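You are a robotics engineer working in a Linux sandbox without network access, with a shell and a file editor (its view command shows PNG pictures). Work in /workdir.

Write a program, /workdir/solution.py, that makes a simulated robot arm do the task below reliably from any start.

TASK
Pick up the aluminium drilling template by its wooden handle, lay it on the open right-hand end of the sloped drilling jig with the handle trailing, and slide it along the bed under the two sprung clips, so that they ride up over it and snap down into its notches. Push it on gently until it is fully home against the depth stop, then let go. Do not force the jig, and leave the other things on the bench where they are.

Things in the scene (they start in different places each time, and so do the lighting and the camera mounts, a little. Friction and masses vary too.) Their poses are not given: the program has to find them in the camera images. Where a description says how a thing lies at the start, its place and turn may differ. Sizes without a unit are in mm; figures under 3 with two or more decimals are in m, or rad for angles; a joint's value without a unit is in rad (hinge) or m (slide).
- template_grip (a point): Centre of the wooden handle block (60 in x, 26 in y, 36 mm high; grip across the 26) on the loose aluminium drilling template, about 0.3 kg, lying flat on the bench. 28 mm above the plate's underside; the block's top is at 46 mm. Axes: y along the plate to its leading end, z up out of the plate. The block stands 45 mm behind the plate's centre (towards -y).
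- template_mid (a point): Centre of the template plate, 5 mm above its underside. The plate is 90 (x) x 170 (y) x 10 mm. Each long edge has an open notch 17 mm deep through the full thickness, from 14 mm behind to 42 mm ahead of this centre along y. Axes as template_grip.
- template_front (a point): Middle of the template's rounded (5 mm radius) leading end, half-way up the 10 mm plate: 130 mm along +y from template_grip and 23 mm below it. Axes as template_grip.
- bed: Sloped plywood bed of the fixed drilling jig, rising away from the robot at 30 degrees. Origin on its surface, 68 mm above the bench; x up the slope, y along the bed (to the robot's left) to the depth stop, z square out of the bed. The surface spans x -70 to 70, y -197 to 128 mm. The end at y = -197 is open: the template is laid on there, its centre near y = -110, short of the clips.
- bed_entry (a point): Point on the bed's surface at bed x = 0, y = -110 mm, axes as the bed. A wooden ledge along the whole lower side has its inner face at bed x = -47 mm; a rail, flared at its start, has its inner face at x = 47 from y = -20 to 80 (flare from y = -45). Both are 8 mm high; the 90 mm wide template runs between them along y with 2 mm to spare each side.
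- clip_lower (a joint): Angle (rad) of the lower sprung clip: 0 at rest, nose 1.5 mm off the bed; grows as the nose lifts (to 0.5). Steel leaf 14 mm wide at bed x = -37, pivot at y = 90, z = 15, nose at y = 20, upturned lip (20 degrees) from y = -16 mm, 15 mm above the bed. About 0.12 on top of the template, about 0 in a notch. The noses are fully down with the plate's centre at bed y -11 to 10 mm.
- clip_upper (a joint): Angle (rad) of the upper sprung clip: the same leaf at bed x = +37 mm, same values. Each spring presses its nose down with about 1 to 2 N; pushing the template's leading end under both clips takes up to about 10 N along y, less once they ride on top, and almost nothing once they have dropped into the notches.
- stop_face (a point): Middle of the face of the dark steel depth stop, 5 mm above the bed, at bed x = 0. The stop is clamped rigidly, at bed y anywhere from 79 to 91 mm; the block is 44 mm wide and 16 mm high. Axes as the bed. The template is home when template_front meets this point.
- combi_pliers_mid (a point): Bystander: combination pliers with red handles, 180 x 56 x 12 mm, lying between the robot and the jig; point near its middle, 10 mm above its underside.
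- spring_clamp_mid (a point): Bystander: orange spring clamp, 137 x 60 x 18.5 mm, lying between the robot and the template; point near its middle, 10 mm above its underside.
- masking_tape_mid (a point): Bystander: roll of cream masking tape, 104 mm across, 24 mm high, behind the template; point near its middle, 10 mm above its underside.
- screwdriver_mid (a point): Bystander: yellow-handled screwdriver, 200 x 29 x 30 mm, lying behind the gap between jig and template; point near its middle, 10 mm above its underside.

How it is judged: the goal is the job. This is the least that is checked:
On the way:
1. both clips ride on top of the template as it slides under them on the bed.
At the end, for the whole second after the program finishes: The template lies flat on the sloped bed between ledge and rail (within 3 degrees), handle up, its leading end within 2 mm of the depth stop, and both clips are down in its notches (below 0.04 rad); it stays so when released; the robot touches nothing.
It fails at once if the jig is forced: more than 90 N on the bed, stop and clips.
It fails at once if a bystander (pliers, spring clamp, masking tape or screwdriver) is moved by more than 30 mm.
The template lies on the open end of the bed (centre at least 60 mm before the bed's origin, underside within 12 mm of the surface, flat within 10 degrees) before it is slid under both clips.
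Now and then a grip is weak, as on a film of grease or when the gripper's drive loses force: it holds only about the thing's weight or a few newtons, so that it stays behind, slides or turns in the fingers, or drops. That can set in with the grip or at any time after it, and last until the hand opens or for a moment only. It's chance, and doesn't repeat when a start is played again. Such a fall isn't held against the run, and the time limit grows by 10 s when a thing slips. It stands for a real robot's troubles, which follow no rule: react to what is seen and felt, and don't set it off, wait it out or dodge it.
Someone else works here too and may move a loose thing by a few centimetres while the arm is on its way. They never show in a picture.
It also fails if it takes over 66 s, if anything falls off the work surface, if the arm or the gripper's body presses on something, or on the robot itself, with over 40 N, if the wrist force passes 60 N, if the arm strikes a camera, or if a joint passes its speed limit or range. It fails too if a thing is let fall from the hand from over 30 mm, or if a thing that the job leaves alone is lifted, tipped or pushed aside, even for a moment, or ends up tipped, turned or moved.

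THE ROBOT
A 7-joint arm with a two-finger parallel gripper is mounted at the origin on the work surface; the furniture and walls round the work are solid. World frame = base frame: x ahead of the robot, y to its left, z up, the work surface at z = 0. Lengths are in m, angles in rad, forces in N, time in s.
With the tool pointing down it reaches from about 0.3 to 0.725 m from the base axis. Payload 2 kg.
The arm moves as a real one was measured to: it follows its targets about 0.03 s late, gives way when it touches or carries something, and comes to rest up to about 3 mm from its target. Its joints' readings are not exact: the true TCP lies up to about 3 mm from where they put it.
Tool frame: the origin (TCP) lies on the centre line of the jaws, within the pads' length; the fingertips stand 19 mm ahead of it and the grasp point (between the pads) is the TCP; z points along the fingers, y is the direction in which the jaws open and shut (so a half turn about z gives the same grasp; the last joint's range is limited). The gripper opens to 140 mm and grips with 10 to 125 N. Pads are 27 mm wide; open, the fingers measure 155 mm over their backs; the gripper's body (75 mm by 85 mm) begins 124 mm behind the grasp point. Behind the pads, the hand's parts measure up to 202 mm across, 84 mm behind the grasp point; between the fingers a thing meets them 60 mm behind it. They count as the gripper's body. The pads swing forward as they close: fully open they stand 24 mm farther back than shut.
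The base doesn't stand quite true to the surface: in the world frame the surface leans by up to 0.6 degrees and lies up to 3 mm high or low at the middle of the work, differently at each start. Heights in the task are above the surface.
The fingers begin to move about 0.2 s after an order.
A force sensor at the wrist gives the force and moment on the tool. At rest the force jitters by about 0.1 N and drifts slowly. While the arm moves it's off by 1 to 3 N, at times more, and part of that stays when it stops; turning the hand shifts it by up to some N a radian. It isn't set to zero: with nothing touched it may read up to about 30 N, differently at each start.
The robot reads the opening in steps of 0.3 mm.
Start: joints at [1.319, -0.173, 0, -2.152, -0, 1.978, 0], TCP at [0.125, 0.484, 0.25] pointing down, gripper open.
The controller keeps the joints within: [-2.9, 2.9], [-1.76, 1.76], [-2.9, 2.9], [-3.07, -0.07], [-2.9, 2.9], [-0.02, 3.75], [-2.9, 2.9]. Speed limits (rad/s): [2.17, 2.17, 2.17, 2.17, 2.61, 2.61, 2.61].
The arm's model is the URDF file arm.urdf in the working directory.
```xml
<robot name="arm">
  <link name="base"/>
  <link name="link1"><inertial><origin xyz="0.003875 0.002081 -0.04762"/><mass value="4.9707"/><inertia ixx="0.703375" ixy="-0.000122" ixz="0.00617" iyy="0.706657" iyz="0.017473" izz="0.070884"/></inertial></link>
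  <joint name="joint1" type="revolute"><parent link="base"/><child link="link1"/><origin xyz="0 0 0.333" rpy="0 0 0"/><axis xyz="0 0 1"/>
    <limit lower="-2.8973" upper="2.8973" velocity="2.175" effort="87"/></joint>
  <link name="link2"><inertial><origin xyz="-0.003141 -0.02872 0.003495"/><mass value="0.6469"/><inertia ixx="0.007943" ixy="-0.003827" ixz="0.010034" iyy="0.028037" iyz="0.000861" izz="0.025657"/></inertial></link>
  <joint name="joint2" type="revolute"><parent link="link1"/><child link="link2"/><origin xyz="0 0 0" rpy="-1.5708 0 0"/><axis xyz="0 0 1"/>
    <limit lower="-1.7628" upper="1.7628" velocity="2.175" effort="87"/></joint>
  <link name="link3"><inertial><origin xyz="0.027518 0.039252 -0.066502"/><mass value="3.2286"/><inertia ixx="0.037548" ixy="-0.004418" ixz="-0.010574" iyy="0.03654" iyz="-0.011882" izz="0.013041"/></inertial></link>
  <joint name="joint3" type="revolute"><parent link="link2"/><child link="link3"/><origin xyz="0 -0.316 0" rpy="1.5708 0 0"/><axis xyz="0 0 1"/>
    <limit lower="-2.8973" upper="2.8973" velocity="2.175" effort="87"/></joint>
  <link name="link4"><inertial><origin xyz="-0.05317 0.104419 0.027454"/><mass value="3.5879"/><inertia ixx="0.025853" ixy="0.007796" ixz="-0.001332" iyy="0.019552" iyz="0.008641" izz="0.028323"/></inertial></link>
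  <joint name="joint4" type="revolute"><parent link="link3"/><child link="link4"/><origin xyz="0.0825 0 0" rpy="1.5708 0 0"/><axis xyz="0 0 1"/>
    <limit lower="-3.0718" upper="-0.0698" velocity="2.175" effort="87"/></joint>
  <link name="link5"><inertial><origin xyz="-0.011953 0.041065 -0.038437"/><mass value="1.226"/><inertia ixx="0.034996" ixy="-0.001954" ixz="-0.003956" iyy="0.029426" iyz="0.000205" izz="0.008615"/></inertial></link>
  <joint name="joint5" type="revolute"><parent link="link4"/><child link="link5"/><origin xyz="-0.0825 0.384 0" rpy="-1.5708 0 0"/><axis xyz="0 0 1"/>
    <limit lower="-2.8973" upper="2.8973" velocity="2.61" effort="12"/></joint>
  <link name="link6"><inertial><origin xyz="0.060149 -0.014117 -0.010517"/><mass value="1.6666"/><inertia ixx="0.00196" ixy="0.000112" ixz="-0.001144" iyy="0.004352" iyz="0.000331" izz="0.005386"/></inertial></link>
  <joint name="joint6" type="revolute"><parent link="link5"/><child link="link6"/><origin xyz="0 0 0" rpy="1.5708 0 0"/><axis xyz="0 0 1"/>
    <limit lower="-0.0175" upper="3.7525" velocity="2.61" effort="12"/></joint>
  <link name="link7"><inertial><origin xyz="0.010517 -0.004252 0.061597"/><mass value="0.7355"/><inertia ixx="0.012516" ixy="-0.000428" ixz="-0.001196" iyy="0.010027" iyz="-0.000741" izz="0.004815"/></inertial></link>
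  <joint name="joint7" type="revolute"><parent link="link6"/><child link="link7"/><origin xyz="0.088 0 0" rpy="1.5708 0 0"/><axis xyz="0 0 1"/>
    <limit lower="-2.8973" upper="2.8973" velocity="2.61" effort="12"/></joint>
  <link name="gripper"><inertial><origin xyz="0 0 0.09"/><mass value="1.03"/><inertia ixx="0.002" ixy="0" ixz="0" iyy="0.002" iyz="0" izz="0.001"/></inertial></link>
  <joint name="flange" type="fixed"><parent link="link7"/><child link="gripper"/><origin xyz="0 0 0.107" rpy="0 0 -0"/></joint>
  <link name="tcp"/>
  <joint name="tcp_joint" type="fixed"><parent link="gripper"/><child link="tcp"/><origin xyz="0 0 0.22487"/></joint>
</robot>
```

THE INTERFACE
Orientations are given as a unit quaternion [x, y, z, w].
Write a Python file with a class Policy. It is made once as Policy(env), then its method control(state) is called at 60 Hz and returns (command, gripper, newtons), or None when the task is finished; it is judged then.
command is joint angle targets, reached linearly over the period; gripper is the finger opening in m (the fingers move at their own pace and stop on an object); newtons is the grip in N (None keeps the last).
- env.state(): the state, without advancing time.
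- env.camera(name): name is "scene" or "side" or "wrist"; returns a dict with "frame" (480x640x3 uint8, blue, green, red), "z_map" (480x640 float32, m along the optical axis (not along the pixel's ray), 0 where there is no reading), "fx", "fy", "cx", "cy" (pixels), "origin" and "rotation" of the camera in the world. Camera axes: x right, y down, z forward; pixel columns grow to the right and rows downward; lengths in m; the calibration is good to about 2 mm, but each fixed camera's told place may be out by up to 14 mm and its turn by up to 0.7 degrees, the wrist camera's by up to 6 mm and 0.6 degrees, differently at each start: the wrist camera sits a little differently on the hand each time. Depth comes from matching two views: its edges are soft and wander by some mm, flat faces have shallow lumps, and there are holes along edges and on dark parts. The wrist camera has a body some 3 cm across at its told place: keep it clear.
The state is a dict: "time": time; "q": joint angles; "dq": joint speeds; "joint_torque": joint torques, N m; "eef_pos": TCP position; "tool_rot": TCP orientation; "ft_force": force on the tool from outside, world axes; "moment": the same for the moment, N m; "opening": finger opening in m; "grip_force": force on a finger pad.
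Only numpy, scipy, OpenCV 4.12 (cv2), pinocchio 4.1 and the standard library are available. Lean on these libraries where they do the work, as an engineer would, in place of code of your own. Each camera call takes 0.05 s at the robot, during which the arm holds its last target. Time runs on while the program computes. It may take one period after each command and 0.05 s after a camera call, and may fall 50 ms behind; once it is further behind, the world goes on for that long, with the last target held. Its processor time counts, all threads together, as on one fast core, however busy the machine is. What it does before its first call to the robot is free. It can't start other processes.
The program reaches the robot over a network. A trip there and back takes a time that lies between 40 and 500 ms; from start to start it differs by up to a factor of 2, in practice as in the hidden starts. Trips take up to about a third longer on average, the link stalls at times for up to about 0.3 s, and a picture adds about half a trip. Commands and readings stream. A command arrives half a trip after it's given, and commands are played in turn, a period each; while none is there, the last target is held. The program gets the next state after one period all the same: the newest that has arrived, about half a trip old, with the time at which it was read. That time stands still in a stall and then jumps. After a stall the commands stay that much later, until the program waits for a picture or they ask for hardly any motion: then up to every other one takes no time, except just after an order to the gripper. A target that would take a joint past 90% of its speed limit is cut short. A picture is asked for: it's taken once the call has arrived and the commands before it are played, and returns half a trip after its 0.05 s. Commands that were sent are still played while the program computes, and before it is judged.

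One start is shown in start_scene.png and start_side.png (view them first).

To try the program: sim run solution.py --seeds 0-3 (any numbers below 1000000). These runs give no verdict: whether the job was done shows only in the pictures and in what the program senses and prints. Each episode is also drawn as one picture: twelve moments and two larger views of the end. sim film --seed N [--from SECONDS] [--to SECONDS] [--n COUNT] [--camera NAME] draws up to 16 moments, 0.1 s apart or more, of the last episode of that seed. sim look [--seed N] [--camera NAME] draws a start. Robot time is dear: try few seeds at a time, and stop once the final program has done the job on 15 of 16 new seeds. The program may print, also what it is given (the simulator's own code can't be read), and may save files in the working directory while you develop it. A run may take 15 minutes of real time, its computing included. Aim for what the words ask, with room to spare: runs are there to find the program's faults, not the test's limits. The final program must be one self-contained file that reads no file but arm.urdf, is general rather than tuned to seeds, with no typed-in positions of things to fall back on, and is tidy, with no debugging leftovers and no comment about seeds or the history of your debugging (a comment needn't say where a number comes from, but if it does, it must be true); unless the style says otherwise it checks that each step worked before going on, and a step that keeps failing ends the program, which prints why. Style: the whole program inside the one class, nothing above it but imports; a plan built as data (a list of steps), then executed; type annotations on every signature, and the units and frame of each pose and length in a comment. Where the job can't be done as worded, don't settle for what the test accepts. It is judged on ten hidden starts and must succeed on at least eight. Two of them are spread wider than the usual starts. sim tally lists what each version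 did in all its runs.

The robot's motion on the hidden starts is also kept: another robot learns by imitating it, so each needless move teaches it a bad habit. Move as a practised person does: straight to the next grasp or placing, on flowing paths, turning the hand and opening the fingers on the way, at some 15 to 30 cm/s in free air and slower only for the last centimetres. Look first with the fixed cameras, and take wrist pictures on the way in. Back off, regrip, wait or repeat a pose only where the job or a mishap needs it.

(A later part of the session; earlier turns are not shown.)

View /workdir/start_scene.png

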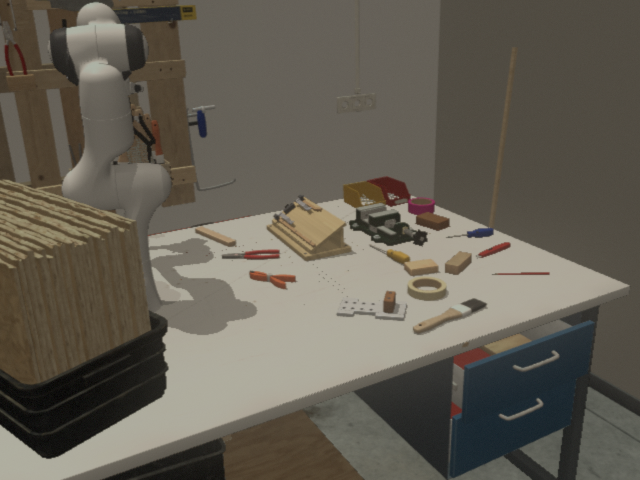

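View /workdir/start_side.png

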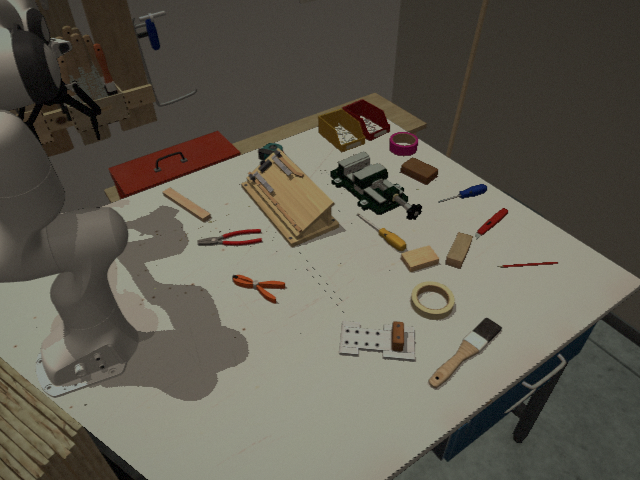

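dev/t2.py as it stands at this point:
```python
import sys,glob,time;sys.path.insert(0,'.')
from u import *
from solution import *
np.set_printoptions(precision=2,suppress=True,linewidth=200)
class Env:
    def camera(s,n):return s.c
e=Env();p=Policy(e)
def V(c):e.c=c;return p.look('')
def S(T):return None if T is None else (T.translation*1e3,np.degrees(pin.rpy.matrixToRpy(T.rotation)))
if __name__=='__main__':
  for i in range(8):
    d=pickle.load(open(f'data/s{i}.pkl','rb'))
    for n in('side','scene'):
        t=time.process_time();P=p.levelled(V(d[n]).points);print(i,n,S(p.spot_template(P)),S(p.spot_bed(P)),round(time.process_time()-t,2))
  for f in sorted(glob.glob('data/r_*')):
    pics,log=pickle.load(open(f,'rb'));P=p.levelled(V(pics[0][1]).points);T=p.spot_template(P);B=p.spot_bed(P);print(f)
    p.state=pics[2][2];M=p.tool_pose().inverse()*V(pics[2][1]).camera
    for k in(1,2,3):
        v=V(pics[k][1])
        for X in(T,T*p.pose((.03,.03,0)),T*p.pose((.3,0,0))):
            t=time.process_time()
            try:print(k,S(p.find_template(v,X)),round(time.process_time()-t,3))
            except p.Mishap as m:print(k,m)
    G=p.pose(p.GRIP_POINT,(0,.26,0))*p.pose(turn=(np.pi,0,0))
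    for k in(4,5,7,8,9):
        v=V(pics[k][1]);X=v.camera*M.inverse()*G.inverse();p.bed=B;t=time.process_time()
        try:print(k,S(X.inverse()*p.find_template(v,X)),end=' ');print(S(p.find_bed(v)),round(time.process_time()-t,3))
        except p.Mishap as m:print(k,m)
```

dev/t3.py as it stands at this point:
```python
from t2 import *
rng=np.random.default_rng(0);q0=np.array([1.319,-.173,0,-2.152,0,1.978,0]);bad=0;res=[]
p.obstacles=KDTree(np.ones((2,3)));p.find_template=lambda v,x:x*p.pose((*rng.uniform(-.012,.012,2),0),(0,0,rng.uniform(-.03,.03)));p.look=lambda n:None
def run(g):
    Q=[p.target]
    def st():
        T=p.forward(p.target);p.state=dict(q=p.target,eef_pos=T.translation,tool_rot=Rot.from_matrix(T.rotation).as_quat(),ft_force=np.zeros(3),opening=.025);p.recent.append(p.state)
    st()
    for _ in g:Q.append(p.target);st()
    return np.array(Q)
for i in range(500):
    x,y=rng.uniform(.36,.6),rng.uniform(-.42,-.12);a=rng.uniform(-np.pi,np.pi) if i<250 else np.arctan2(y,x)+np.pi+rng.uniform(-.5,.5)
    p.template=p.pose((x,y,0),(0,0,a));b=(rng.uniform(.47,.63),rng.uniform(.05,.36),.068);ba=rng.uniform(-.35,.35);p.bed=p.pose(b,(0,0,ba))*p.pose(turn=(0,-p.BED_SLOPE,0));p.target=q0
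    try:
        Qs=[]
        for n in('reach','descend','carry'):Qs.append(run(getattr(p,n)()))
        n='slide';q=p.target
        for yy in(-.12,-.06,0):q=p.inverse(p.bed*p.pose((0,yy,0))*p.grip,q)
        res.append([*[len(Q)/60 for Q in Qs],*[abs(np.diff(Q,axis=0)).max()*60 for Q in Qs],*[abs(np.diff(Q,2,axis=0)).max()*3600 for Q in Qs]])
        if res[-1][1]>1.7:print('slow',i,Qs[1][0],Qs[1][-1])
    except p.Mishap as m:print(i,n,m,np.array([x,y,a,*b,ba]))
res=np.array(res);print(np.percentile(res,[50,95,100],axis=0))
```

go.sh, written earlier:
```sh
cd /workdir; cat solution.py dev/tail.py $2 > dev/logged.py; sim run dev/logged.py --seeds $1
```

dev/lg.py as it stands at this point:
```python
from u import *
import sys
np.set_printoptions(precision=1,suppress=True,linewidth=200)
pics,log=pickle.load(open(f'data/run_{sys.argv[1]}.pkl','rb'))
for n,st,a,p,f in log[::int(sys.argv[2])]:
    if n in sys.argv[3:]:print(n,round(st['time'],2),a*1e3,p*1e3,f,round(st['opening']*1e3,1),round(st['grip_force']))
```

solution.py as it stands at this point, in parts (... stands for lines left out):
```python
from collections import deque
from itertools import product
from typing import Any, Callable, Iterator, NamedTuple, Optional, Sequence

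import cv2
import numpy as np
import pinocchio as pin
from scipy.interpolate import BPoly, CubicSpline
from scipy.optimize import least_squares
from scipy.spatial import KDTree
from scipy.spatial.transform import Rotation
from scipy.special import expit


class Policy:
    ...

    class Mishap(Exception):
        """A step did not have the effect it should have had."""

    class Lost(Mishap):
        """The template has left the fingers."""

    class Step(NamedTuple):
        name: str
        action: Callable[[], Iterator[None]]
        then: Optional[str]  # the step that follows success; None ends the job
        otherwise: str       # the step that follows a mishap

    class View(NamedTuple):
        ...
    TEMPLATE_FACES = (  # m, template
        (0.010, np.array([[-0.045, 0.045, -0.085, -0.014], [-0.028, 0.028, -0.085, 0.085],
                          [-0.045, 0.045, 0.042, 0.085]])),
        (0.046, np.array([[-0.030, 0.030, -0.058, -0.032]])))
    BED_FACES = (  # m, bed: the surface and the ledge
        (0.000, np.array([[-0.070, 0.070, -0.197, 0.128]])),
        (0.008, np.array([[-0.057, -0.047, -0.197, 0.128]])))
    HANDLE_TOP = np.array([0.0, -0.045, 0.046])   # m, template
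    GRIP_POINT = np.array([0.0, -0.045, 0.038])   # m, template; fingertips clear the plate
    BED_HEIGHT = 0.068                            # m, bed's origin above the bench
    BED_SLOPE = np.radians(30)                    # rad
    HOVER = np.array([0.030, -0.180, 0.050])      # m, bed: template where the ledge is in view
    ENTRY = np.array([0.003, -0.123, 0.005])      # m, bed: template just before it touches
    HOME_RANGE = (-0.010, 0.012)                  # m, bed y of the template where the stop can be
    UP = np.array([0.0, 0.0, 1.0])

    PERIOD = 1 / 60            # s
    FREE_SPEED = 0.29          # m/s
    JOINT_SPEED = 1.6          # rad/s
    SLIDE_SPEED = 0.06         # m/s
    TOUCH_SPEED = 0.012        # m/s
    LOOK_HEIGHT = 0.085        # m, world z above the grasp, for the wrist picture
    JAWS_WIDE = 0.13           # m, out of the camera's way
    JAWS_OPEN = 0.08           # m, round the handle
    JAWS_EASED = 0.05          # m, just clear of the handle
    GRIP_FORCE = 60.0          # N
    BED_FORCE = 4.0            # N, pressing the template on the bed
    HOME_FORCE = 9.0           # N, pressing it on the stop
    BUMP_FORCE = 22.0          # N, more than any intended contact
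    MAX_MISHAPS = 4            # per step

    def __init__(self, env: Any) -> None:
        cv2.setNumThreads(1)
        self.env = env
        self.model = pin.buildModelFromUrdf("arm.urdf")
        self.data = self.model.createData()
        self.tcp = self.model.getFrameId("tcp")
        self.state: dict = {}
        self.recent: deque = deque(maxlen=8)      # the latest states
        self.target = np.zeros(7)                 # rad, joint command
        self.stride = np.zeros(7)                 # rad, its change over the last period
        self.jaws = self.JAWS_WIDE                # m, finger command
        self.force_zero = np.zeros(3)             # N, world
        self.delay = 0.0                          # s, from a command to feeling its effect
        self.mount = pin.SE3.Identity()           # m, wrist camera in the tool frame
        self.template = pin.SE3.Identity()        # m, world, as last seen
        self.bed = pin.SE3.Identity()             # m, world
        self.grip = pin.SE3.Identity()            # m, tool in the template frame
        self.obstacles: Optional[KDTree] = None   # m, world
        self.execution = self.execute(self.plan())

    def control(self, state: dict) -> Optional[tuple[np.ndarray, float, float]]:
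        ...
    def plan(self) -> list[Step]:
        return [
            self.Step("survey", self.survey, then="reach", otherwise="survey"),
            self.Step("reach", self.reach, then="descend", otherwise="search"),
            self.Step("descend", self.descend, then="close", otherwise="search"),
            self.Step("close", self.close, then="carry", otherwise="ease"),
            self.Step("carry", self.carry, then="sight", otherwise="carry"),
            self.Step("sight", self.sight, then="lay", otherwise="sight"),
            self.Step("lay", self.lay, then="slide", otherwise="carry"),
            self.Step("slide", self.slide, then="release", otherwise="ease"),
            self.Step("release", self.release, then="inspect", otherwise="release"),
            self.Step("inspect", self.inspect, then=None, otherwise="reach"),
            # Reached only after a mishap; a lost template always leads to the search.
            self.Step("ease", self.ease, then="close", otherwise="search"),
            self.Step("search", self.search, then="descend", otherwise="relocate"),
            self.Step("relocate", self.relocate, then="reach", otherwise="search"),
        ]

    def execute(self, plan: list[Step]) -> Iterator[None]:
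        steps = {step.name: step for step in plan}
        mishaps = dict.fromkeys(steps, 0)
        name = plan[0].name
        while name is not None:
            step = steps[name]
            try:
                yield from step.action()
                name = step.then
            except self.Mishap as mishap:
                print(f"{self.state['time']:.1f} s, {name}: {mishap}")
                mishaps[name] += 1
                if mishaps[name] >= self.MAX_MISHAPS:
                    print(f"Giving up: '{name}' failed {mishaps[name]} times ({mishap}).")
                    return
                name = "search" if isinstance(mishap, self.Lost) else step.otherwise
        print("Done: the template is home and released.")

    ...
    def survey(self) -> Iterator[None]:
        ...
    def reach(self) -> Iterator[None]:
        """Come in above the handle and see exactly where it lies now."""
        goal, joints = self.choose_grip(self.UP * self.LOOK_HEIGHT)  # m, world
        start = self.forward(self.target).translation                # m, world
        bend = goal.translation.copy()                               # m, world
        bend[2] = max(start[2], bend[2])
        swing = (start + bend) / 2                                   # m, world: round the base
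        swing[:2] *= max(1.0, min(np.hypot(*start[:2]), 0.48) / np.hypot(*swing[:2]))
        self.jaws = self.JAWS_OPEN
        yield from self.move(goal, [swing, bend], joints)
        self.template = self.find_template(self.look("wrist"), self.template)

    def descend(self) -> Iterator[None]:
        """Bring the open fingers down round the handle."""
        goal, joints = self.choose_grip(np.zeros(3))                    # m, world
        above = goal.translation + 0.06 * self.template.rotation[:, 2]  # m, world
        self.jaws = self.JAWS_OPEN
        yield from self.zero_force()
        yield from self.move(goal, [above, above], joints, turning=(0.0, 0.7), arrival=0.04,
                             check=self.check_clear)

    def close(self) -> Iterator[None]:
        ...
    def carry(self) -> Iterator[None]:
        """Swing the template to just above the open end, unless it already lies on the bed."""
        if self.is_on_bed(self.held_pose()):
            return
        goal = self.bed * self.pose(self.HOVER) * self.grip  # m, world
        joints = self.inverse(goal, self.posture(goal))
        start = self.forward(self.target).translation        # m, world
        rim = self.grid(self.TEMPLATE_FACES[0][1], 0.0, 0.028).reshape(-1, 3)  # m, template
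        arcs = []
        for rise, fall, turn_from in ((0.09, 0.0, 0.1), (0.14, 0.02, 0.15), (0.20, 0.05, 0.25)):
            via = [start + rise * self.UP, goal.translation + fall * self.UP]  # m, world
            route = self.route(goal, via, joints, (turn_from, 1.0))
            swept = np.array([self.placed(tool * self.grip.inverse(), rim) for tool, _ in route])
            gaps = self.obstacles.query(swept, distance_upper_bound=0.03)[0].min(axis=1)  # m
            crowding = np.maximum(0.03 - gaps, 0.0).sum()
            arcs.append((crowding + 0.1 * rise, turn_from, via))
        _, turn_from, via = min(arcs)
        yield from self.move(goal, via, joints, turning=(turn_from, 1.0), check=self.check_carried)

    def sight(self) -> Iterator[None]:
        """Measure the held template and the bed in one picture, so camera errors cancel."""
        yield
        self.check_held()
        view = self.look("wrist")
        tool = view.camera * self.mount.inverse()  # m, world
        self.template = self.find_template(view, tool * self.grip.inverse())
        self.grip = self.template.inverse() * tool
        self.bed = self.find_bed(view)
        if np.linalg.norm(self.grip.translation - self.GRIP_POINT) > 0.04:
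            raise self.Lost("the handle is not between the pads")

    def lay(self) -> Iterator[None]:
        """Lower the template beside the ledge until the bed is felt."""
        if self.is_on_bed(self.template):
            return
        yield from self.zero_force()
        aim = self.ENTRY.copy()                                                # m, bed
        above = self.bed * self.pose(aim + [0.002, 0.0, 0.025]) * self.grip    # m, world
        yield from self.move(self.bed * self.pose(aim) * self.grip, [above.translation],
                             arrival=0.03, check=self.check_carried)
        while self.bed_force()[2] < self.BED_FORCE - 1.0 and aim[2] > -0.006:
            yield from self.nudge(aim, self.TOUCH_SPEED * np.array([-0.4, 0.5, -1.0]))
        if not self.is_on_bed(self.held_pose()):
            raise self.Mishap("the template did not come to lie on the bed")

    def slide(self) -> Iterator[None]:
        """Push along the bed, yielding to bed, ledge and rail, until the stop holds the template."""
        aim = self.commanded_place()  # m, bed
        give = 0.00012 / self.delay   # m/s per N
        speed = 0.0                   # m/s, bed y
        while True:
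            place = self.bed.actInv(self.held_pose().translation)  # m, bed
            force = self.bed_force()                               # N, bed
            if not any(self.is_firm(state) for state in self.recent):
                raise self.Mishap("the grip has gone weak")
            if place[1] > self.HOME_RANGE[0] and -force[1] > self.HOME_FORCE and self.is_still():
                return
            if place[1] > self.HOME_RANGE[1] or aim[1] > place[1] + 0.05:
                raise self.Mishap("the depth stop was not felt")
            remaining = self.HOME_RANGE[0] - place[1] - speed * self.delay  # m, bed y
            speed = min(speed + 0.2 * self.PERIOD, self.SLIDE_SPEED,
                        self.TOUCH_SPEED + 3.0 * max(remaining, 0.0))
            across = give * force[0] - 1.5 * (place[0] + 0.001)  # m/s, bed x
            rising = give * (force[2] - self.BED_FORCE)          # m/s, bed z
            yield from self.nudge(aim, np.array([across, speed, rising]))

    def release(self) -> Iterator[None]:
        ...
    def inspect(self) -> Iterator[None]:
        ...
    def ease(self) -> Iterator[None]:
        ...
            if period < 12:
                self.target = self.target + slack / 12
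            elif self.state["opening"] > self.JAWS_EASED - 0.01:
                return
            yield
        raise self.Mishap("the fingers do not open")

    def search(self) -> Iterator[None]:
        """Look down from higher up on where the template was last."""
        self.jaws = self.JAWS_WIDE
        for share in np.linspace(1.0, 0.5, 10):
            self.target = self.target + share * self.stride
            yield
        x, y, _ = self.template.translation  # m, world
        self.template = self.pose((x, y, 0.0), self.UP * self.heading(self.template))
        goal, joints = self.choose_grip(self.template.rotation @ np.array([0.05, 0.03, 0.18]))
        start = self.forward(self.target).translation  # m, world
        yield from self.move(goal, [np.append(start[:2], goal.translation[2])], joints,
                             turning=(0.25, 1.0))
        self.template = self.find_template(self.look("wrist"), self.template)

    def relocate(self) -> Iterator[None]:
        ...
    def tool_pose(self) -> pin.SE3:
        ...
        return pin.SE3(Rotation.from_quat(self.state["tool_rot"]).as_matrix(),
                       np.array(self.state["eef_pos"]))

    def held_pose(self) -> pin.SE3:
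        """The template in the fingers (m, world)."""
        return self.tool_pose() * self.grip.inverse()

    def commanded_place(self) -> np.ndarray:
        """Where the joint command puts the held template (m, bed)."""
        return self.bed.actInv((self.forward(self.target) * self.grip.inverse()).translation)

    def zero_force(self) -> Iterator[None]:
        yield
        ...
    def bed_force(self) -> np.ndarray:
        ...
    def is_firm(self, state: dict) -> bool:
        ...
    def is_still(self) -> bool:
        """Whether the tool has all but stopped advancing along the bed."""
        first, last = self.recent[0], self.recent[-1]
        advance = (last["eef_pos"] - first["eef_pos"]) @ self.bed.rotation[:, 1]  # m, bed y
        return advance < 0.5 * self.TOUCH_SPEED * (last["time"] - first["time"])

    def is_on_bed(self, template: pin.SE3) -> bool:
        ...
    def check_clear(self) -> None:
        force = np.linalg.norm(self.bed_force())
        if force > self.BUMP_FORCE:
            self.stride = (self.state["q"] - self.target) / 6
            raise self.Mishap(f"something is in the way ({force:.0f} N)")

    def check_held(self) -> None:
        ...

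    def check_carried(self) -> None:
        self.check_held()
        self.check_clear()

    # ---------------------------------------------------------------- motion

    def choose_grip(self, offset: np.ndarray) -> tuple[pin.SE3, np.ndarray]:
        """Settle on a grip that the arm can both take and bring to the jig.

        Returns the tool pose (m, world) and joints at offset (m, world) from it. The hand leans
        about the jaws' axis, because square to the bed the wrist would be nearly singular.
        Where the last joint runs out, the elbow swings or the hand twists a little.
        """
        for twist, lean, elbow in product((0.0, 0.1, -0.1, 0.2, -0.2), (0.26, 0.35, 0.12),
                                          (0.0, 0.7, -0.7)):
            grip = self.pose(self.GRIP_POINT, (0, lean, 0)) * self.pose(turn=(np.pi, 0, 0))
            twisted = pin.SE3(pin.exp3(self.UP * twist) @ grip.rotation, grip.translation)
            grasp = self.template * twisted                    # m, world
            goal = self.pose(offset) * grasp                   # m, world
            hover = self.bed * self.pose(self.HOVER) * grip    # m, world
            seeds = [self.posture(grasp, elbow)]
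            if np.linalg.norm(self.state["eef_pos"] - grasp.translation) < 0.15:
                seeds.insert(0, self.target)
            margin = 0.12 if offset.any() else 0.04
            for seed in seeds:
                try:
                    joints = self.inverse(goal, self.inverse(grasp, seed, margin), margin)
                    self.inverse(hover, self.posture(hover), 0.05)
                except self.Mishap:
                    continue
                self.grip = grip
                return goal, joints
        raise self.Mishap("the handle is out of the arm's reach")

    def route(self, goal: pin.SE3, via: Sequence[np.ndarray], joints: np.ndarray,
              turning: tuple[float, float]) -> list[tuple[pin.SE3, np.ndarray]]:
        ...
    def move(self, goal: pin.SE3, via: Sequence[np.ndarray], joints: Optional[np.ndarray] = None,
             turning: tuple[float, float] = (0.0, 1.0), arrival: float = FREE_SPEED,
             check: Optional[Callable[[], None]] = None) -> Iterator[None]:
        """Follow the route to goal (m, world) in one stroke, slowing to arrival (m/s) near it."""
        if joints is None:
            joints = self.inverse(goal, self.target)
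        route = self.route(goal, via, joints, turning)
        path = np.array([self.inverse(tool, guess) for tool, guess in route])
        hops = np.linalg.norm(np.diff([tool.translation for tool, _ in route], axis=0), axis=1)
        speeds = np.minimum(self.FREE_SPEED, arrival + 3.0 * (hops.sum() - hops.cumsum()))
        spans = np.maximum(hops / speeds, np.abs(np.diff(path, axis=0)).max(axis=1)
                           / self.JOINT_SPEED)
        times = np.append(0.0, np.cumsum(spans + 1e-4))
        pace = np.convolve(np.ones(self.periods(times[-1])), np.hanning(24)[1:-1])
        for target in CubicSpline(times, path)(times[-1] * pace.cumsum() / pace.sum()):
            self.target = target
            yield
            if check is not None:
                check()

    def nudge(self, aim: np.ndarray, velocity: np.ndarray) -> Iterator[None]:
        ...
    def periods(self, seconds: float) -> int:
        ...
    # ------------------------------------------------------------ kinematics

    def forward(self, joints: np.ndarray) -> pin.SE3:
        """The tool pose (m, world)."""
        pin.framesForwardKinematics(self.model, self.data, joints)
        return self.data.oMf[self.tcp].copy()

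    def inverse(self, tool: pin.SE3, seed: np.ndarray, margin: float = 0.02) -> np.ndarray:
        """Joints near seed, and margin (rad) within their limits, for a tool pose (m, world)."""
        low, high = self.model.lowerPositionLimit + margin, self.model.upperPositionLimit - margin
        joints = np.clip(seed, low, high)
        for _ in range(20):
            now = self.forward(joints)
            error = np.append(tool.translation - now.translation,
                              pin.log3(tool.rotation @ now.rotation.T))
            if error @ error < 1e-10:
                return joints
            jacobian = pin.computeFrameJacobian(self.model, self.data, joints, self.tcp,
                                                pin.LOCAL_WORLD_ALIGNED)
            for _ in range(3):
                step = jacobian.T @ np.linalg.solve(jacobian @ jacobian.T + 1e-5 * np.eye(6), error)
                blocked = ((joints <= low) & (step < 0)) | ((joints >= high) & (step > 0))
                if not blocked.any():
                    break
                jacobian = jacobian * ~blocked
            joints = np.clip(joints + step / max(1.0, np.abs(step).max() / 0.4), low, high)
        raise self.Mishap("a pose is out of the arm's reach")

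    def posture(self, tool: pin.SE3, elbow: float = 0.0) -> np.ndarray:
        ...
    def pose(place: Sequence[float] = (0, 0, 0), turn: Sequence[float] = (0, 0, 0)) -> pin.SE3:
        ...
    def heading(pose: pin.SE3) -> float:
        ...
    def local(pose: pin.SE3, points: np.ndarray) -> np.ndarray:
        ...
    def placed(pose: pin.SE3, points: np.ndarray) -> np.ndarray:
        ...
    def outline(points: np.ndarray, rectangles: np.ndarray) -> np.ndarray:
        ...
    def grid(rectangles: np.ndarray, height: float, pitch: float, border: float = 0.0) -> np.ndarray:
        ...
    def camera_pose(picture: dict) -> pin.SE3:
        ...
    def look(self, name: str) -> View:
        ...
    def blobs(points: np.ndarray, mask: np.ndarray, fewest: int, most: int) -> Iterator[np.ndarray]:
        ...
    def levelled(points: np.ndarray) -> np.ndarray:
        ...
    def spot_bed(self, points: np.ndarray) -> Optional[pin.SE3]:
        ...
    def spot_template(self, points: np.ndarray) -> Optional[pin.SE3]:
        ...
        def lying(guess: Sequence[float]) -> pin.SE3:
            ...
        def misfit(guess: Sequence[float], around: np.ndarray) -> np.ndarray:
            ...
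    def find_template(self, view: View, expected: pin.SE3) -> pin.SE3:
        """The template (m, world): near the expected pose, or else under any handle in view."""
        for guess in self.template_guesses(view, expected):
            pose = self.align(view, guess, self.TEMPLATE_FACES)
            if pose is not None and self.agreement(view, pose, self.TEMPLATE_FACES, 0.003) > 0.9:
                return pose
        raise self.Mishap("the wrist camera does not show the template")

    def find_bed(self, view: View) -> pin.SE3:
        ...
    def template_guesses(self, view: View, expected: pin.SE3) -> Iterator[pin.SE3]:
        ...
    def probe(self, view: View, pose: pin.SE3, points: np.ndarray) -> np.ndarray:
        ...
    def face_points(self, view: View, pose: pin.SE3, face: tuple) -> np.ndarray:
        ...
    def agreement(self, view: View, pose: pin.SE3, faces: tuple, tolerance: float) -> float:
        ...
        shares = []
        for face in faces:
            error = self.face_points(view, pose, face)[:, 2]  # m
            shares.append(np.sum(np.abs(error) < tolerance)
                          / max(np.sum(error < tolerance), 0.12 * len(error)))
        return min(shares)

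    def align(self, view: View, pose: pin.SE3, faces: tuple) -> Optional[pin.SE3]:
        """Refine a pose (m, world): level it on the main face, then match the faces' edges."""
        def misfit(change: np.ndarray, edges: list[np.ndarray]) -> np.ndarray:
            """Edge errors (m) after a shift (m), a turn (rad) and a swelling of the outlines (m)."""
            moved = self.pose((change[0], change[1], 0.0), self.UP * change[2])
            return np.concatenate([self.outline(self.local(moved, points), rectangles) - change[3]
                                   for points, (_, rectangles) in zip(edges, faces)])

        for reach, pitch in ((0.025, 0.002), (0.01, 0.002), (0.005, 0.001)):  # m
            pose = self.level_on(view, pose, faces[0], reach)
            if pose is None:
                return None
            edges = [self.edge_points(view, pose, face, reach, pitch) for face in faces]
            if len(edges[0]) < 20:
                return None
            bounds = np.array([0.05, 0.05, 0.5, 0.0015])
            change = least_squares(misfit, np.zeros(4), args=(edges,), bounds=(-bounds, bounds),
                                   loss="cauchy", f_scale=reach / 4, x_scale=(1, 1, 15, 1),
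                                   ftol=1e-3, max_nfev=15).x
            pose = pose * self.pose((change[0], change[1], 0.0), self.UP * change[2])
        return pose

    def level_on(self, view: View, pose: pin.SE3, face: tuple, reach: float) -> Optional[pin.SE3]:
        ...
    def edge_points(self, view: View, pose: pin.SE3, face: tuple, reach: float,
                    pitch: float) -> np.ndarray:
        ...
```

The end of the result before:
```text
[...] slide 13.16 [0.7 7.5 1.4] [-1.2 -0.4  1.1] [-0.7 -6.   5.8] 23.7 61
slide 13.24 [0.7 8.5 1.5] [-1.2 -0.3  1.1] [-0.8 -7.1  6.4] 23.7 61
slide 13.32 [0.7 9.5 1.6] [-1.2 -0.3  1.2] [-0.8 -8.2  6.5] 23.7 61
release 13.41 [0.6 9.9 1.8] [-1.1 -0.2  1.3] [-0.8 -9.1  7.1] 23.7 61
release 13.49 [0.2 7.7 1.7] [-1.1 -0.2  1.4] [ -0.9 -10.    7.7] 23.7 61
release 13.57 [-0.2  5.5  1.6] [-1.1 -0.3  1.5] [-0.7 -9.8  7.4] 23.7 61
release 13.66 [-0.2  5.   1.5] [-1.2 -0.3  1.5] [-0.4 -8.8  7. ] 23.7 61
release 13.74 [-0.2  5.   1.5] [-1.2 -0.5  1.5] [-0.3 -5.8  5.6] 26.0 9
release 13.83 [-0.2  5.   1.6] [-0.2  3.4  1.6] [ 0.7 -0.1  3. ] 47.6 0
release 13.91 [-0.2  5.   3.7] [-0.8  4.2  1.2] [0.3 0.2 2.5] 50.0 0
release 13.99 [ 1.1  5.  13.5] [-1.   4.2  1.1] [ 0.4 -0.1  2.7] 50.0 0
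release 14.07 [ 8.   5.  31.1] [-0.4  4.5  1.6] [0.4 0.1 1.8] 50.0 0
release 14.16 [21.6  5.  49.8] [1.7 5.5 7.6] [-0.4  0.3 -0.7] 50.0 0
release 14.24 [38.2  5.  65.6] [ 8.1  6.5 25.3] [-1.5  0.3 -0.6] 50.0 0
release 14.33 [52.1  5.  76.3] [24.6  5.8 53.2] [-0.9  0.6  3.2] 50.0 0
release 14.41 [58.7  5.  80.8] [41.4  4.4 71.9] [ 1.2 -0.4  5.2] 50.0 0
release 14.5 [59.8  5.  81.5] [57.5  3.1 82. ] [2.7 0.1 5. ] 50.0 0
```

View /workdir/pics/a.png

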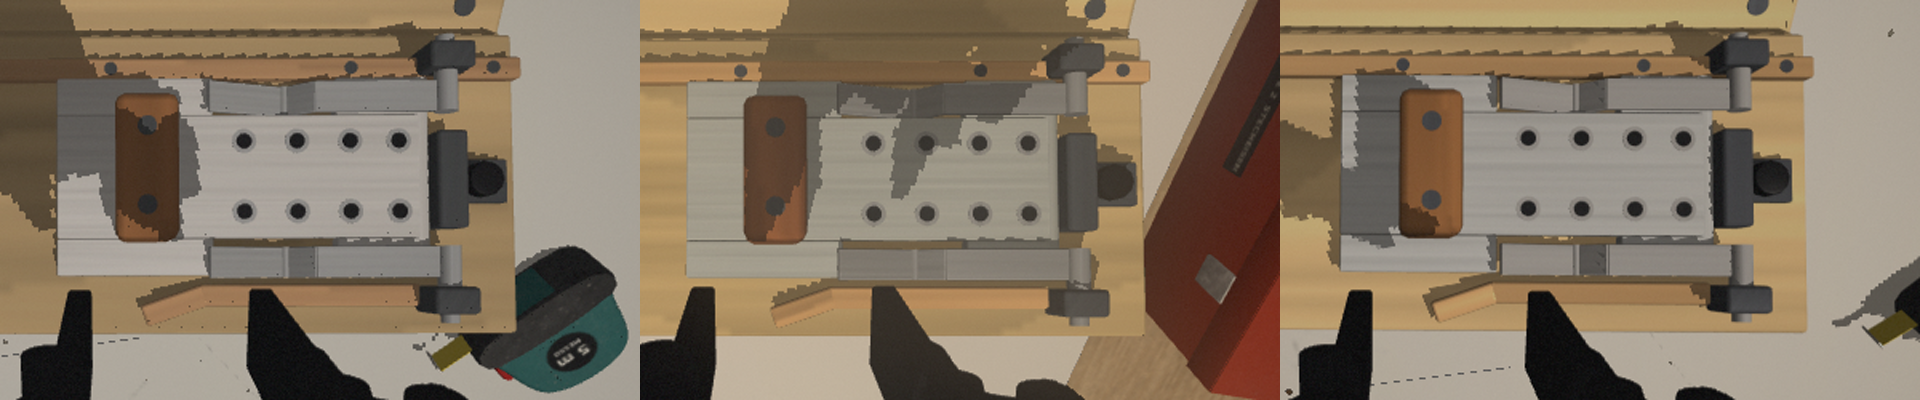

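```bash
cd /workdir; cat > dev/x1.py <<'E'
L=Policy
class Policy(L):
    def meas(s,tag):
        v=s.look('wrist');T=s.find_template(v,s.held_pose());B=s.find_bed(v)
        for n,X in(('T in B',B.inverse()*T),('T in oldB',s.bed.inverse()*T),('held',s.bed.inverse()*s.held_pose())):print(tag,n,X.translation*1e3,np.degrees(pin.log3(X.rotation)))
    def ease(s):
        s.meas('before');yield from super().ease();s.meas('after')
E
sh dev/go.sh 0 dev/x1.py; cat > dev/z.py <<'E'
from t2 import *
W=[]
for k in sys.argv[2:]:
  pics,log=pickle.load(open(f'data/run_{k}.pkl','rb'))
  for n,c,st,T,B in pics[-int(sys.argv[1]):]:
    v=V(c);T=p.find_template(v,pin.SE3(pics[-1][3]));r=p.local(v.camera,T.act(np.array([0,.085,.005])));u=r[:2]/r[2]*v.focal+v.centre
    im=cv2.resize(cv2.getRectSubPix(c['frame'],(71,101),tuple(u)),None,fx=6,fy=6,interpolation=cv2.INTER_CUBIC);im=cv2.convertScaleAbs(im,alpha=1.4);cv2.circle(im,(213,303),2,(0,0,255));W.append(im)
    a=p.grid(np.array([[-.018,.018,.075,.097]]),.016,.0005);h=p.probe(v,T,a)[...,2];print(k,np.median((h<.013).sum(1))*.5-10,np.nanmedian(h,0)[8:32:2]*1e3)
    p.bed=pin.SE3(B);B=p.find_bed(v);print([np.nanmedian(p.probe(v,B,p.grid(np.array([[x-.003,x+.003,.016,.024]]),.005,.001))[...,2]).round(4) for x in(-.037,.037)])
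cv2.imwrite('pics/a.png',np.hstack(W))
E
python3 dev/z.py 3 0.9700
```

View /workdir/pics/a.png

```text
seed 0: ran (15.84 s, 0.19 s of it while the program computed)
  peaks (forces smoothed over 0.04 s; joint_speed as a share of its limit): {'wrist_N': 11.93, 'joint_speed': 0.61}
  printed:
    [survey 0.00] [ 555.48 -207.7     0.  ] [ 0.   -0.   59.56] [reach 0.41] [ 559.56 -211.36    2.39] [ 0.07 -0.3  59.88] [descend 3.87] [close 5.17] [carry 5.77] [sight 7.78] grip [ 1.27 -2.23 -0.46] delay 0.17
    [lay 7.78] [  -2.57 -122.47    0.24] [-0.07  0.38  0.04] [-1.75 -1.34  5.21]
    [slide 9.62] [-1.13 -0.24  1.32] [-0.58  0.27  0.15] [-0.78 -9.13  7.13]
    [release 13.41] 13.4 s, release: the wrist camera does not show the template
    [release 13.41] 13.4 s, release: the wrist camera does not show the template
    [release 13.41] 13.4 s, release: the wrist camera does not show the template
    [release 13.41] 13.4 s, release: the wrist camera does not show the template
    Giving up: 'release' failed 4 times (the wrist camera does not show the template).
    data/run_0.9700.pkl
seed 0 drawn, picture: /workdir/pics/film_15_0.png
1 run
Traceback (most recent call last):
  File "/workdir/dev/z.py", line 6, in <module>
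    v=V(c);T=p.find_template(v,pin.SE3(pics[-1][3]));r=p.local(v.camera,T.act(np.array([0,.085,.005])));u=r[:2]/r[2]*v.focal+v.centre
             ~~~~~~~~~~~~~~~^^^^^^^^^^^^^^^^^^^^^^^^
  File "/workdir/solution.py", line 633, in find_template
    raise self.Mishap("the wrist camera does not show the template")
solution.Policy.Mishap: the wrist camera does not show the template
```

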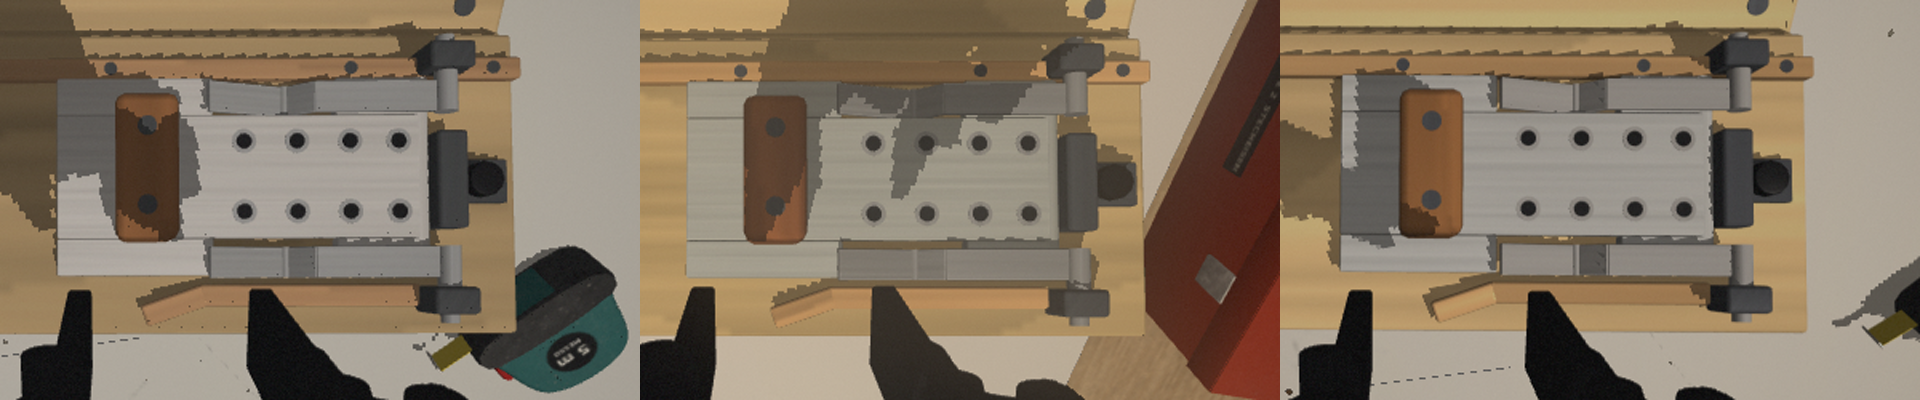

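```bash
cd /workdir; cat > dev/dbg.py <<'E'
from t2 import *
pics,log=pickle.load(open(f'data/run_{sys.argv[1]}.pkl','rb'));n,c,st,T,B=pics[int(sys.argv[2])];v=V(c);B=pin.SE3(B);T=B.copy() if len(sys.argv)>3 else pin.SE3(T)
im=cv2.resize(c['frame'],None,fx=2,fy=2)
for G,F,col in((T,p.TEMPLATE_FACES,(0,0,255)),(B,p.BED_FACES,(255,0,0))):
    X=p.align(v,G,F)
    if X is None:print('none');continue
    print(S(B.inverse()*X),[p.agreement(v,X,(f,),.003) for f in F],[(np.mean(abs(e)<.003),np.mean(e<-.003)) for e in[p.face_points(v,X,f)[:,2] for f in F]])
    for f in F:
        g=p.grid(f[1],f[0],.0005,.002)
        for P,k in((p.edge_points(v,X,f,.005,.001),(0,255,0)),(g[abs(p.outline(g,f[1]))<.0002],col)):
            r=p.local(v.camera,p.placed(X,P));u=((r[:,:2]/r[:,2:]*v.focal+v.centre)*2+1).astype(int)
            for a in u:cv2.circle(im,tuple(map(int,a)),0,k)
cv2.imwrite('pics/a.png',im)
E
python3 dev/dbg.py 0.9700 -1 h
```

View /workdir/pics/a.png

```text
(array([-10.21,   0.24,   1.8 ]), array([-0.39, -0.07,  0.28])) [np.float64(0.9597615499254843), np.float64(0.8043478260869565)] [(np.float64(0.625242718446602), np.float64(0.02621359223300971)), (np.float64(0.7708333333333334), np.float64(0.1875))]
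(array([1.31, 2.27, 1.29]), array([-0.02, -0.06, -0.12])) [np.float64(1.0), np.float64(1.0)] [(np.float64(0.3609253065774805), np.float64(0.0)), (np.float64(0.875), np.float64(0.0))]
```

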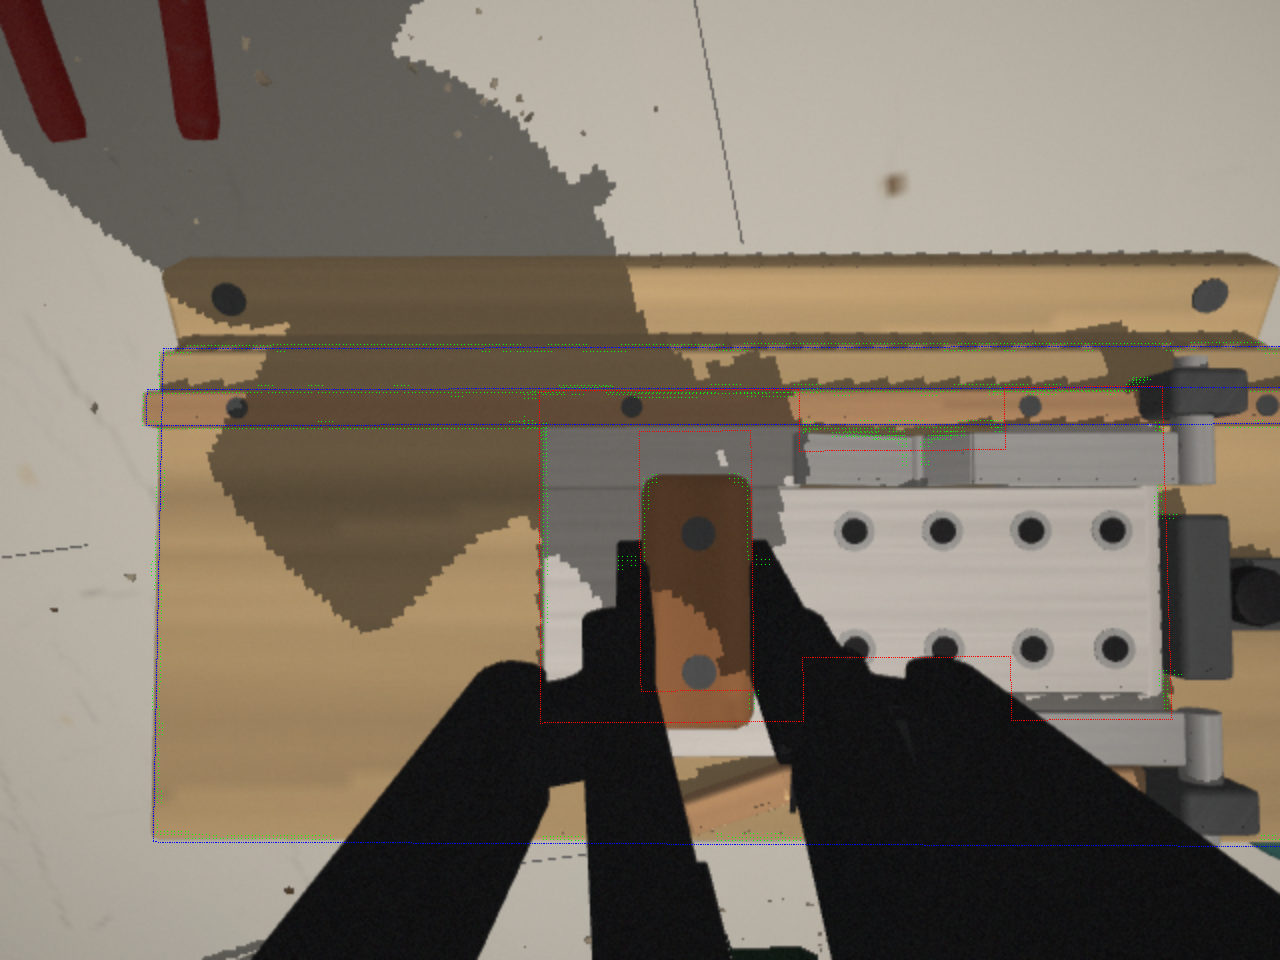

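```bash
cd /workdir; cat > dev/ed1.py <<'E'
s=open('solution.py').read()
def R(a,b):
    global s
    assert s.count(a)==1,(s.count(a),a);s=s.replace(a,b)
def B(a,z,b):
    global s
    i=s.index(a);j=s.index(z,i);s=s[:i]+b+s[j:]
R("import BPoly, CubicSpline","import BPoly, PchipInterpolator")
R("CubicSpline(times","PchipInterpolator(times")
R('''    class Step(N''','''    class Bump(Mishap):
        """The hand or the template has run into something."""

    class Step(N''')
R("[0.003, -0.123, 0.005]","[0.005, -0.122, 0.004]")
R("SLIDE_SPEED = 0.06 ","SLIDE_SPEED = 0.08 ")
R("    TOUCH_SPEED = 0.012        # m/s\n","    HOME_SPEED = 0.022         # m/s, onto the stop\n    TOUCH_SPEED = 0.013        # m/s, onto the bed\n")
R("HOME_FORCE = 9.0","HOME_FORCE = 7.5")
R("        self.bed = pin.SE3.Id","        self.rest = pin.SE3.Identity()            # m, world, where it last lay on the bench\n        self.bed = pin.SE3.Id")
R('then="sight", otherwise="carry"','then="sight", otherwise="put back"')
R('then="lay", otherwise="sight"','then="lay", otherwise="put back"')
R('''            self.Step("search",''','''            self.Step("put back", self.put_back, then="search", otherwise="put back"),
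            self.Step("search",''')
R('''                mishaps[name] += 1
''','''                if isinstance(mishap, self.Bump):
                    yield from self.recoil()
                mishaps[name] += 1
''')
R("goal, joints = self.choose_grip(self.UP * self.LOOK_HEIGHT)  # m, world","goal, joints = self.viewpoint(self.UP * self.LOOK_HEIGHT)    # m, world")
R("self.choose_grip(np.zeros(3))                    #","self.choose_grip()                               #")
R('''        self.jaws = self.JAWS_OPEN
        yield from self.zero_force()''','''        if self.template.translation[2] < 0.015:
            self.rest = self.template
        self.jaws = self.JAWS_OPEN
        yield from self.zero_force()''')
B("        if self.is_on_bed(self.held_pose()):\n            return\n        goal","    def sight",'''        if not self.is_on_bed(self.held_pose()):
            yield from self.swing(self.bed * self.pose(self.HOVER), self.FREE_SPEED)

''')
B("        if np.linalg.norm(self.grip.translation - self.GRIP","    def lay",'''        slid = self.grip.translation - self.GRIP_POINT  # m, template
        lean = np.arcsin(-self.grip.rotation[0, 2])     # rad
        if abs(slid[0]) > 0.025 or slid[2] > 0.018 or not 0.0 < lean < 0.6:
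            raise self.Mishap("the handle has slid or turned too far in the fingers")

''')
B("        aim = self.ENTRY.copy()","        above = self.bed",'''        sag = self.held_place() - self.commanded_place()                       # m, bed
        aim = self.ENTRY - np.clip(sag, -0.003, 0.003)                         # m, bed
''')
R("[-0.4, 0.5, -1.0]","[-0.8, 1.0, -1.0]")
R('''            place = self.bed.actInv(self.held_pose().translation)  # m, bed
            force = self.bed_force()                               # N, bed''','''            place = self.held_place()  # m, bed
            force = self.bed_force()   # N, bed''')
R("speed + 0.2 * self.PERIOD","speed + 0.25 * self.PERIOD")
R("self.TOUCH_SPEED + 3.0","self.HOME_SPEED + 3.0")
R("0.5 * self.TOUCH_SPEED","0.4 * self.HOME_SPEED")
R("aim[1] > place[1] + 0.05","aim[1] > self.HOME_RANGE[1] + 0.03")
R('''    def search(self)''','''    def put_back(self) -> Iterator[None]:
        """Set a badly held template down where it lay, or leave it on the bed, to grip it anew."""
        if not self.is_on_bed(self.held_pose()):
            yield from self.swing(self.pose(self.UP * 0.004) * self.rest, 0.03)
        yield from self.ease()

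    def search(self)''')
R("self.choose_grip(self.template.rotation @","self.viewpoint(self.template.rotation @")
R('''    def commanded_place''','''    def held_place(self) -> np.ndarray:
        """Where the joints' readings put the held template (m, bed)."""
        return self.bed.actInv(self.held_pose().translation)

    def commanded_place''')
R('''            self.stride = (self.state["q"] - self.target) / 6
            raise self.Mishap(f"some''','''            raise self.Bump(f"some''')
R("np.linspace(1.0, 0.5, 10)","np.linspace(1.0, 0.0, 12)")
B("    def choose_grip","    def route",'''    def choose_grip(self) -> tuple[pin.SE3, np.ndarray]:
        """Settle on a grip that the arm can both take and bring to the jig.

        Returns its tool pose (m, world) and joints. The hand leans about the jaws' axis, because
        square to the bed the wrist would be nearly singular. Where the last joint runs out,
        the elbow swings or the hand twists a little.
        """
        twists, leans = (0.0, 0.07, -0.07, 0.15, -0.15, 0.25, -0.25), (0.26, 0.35, 0.12)  # rad
        options = list(product(twists, (0.0, 0.6, -0.6), leans))
        if np.linalg.norm(self.state["eef_pos"] - self.template.translation) < 0.35:
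            options = list(product(twists, [None], leans)) + options  # first with the arm as it is
        for twist, elbow, lean in options:
            grip = self.pose(self.GRIP_POINT, (0, lean, 0)) * self.pose(turn=(np.pi, 0, 0))
            twisted = pin.SE3(pin.exp3(self.UP * twist) @ grip.rotation, grip.translation)
            grasp = self.template * twisted                  # m, world
            hover = self.bed * self.pose(self.HOVER) * grip  # m, world
            seed, margin = (self.target, 0.05) if elbow is None else (self.posture(grasp, elbow), 0.1)
            try:
                joints = self.inverse(grasp, seed, margin)
                self.inverse(hover, self.posture(hover), 0.05)
            except self.Mishap:
                continue
            if abs(joints[2] - seed[2]) < 0.3:
                self.grip = grip
                return grasp, joints
        raise self.Mishap("the handle is out of the arm's reach")

    def viewpoint(self, offset: np.ndarray) -> tuple[pin.SE3, np.ndarray]:
        """Tool pose and joints at an offset from the grasp (m, world), as far as joint 7 turns."""
        grasp, joints = self.choose_grip()
        unturned = self.pose(offset) * grasp * self.pose(turn=-self.UP * joints[6])  # m, world
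        viewing = self.inverse(unturned, np.append(joints[:6], 0.0), 0.05)
        limit = self.model.upperPositionLimit[6] - 0.1
        viewing[6] = np.clip(viewing[6] + joints[6], -limit, limit)
        return self.forward(viewing), viewing

    def swing(self, template: pin.SE3, arrival: float) -> Iterator[None]:
        """Carry the template to a pose (m, world) on the lowest arc that clears the things."""
        goal = template * self.grip                    # m, world
        start = self.forward(self.target).translation  # m, world
        joints = self.inverse(goal, self.posture(goal), 0.05)
        plate = self.grid(self.TEMPLATE_FACES[0][1], 0.0, 0.028).reshape(-1, 3)  # m, template
        arcs = []
        for top, turn_from in ((0.13, 0.1), (0.18, 0.15), (0.24, 0.25)):  # m, world z; share
            via = [np.append(end[:2], max(top, end[2])) for end in (start, goal.translation)]
            route = self.route(goal, via, joints, (turn_from, 1.0))
            swept = np.array([self.placed(tool * self.grip.inverse(), plate) for tool, _ in route])
            gaps = self.obstacles.query(swept, distance_upper_bound=0.03)[0].min(axis=1)  # m
            arcs.append((np.maximum(0.03 - gaps, 0.0).sum() + 0.1 * top, turn_from, via))
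        _, turn_from, via = min(arcs)
        yield from self.move(goal, via, joints, (turn_from, 1.0), arrival, self.check_carried)

''')
R('''        hops = np''','''        for index in 2 * list(range(1, len(path) - 1)):  # even out the elbow's swing
            path[index] = self.inverse(route[index][0], (path[index - 1] + path[index + 1]) / 2)
        hops = np''')
R("margin: float = 0.02","margin: float = 0.03")
R("pose = self.align(view, guess, self.TEMPLATE_FACES)","pose = self.align(view, guess, self.TEMPLATE_FACES, self.is_fitting)")
R('''    def align(self, view: View, pose: pin.SE3, faces: tuple) -> Optional[pin.SE3]:''','''    def is_fitting(self, points: np.ndarray) -> np.ndarray:
        """Which points (m, world) lie at ledge, rail, clips or stop, whose edges mimic the plate's."""
        x, y, z = self.local(self.bed, points).T  # m, bed
        free = np.select([y < -0.05, y < 0.075], [0.05, 0.025], 0.0)  # m, bed x to either side
        return (np.abs(z - 0.01) < 0.012) & (np.abs(y) < 0.2) & (free <= np.abs(x)) & (np.abs(x) < 0.07)

    def align(self, view: View, pose: pin.SE3, faces: tuple,
              ignore: Optional[Callable[[np.ndarray], np.ndarray]] = None) -> Optional[pin.SE3]:''')
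R('''            if len(edges[0]) < 20''','''            if ignore is not None:
                edges = [points[~ignore(self.placed(pose, points))] for points in edges]
            if len(edges[0]) < 20''')
open('solution.py','w').write(s)
E
python3 dev/ed1.py; sed -i 's/X=p.align(v,G,F)/p.bed=B;X=p.align(v,G,F,p.is_fitting if F is p.TEMPLATE_FACES else None)/' dev/dbg.py; python3 dev/dbg.py 0.9700 -1 h;python3 dev/dbg.py 1.0007 -1;python3 dev/dbg.py 0.9852 -1; OMP_NUM_THREADS=1 python3 dev/t3.py
```

```text
(array([-0.77,  0.35,  1.81]), array([-0.37,  0.01, -0.04])) [np.float64(0.9931740614334471), np.float64(1.0)] [(np.float64(0.5650485436893203), np.float64(0.003883495145631068)), (np.float64(0.9270833333333334), np.float64(0.0))]
(array([1.31, 2.27, 1.29]), array([-0.02, -0.06, -0.12])) [np.float64(1.0), np.float64(1.0)] [(np.float64(0.3609253065774805), np.float64(0.0)), (np.float64(0.875), np.float64(0.0))]
(array([-0.91, -0.67,  0.38]), array([-0.02,  0.02,  0.26])) [np.float64(1.0), np.float64(1.0)] [(np.float64(0.7543689320388349), np.float64(0.0)), (np.float64(1.0), np.float64(0.0))]
(array([12.28, -0.99,  7.62]), array([ 2.56,  0.84, -4.14])) [np.float64(0.7051129607609988), np.float64(0.4945652173913043)] [(np.float64(0.49581939799331104), np.float64(0.20735785953177258)), (np.float64(0.4945652173913043), np.float64(0.5054347826086957))]
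(array([-2.61, -4.07, -0.4 ]), array([-0.02,  0.08,  0.11])) [np.float64(0.9973579920739762), np.float64(1.0)] [(np.float64(0.7330097087378641), np.float64(0.001941747572815534)), (np.float64(1.0), np.float64(0.0))]
(array([10.67, -1.74,  6.73]), array([ 2.49,  1.  , -4.1 ])) [np.float64(0.691816367265469), np.float64(0.47282608695652173)] [(np.float64(0.4829988851727982), np.float64(0.21516164994425863)), (np.float64(0.47282608695652173), np.float64(0.5271739130434783))]
slow 37 [-1.65 -0.31  1.03 -2.63  0.62  2.76 -2.8 ] [-1.65  0.12  0.91 -2.6  -0.38  2.92 -2.82]
slow 290 [ 0.13 -0.23 -0.41 -2.69 -0.07  2.83  2.8 ] [ 0.19  0.04 -0.39 -2.65  0.22  2.94  2.82]
slow 296 [-1.07 -0.28  0.91 -2.65  0.44  2.8  -2.8 ] [-1.14  0.09  0.87 -2.62 -0.38  2.92 -2.71]
319 carry a pose is out of the arm's reach [ 0.48 -0.21  2.67  0.54  0.11  0.07  0.03]
342 carry a pose is out of the arm's reach [ 0.38 -0.39  2.62  0.55  0.31  0.07 -0.09]
slow 357 [-1.23 -0.27  0.88 -2.66  0.44  2.8  -2.8 ] [-1.27  0.11  0.81 -2.6  -0.39  2.91 -2.74]
slow 358 [ 0.65 -0.3  -0.92 -2.66 -0.52  2.78  2.8 ] [ 0.7   0.11 -0.84 -2.6   0.38  2.91  2.78]
374 carry a pose is out of the arm's reach [ 0.46 -0.21  2.66  0.61  0.34  0.07  0.25]
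386 carry a pose is out of the arm's reach [ 0.5  -0.15  3.03  0.48  0.09  0.07  0.33]
slow 458 [-1.33 -0.24  1.15 -2.56  0.51  2.78 -2.8 ] [-1.18  0.2   0.85 -2.51 -0.5   2.87 -2.78]
slow 481 [-1.65 -0.27  1.05 -2.61  0.55  2.77 -2.8 ] [-1.69  0.13  0.96 -2.59 -0.43  2.91 -2.77]
slow 483 [-0.9  -0.16  0.4  -2.63 -0.01  2.82 -2.8 ] [-0.94  0.08  0.38 -2.59 -0.26  2.92 -2.8 ]
slow 497 [-1.84 -0.25  1.14 -2.57  0.55  2.77 -2.8 ] [-1.68  0.2   0.84 -2.51 -0.48  2.88 -2.81]
[[  3.5    1.12   2.02   1.1    0.5    1.6    9.3    3.32  17.21]
 [  3.93   1.13   2.55   1.62   1.56   1.66  21.78  18.06  43.45]
 [  5.6    4.73   5.62   2.4    2.4    2.4   67.12 100.22  93.07]]
```

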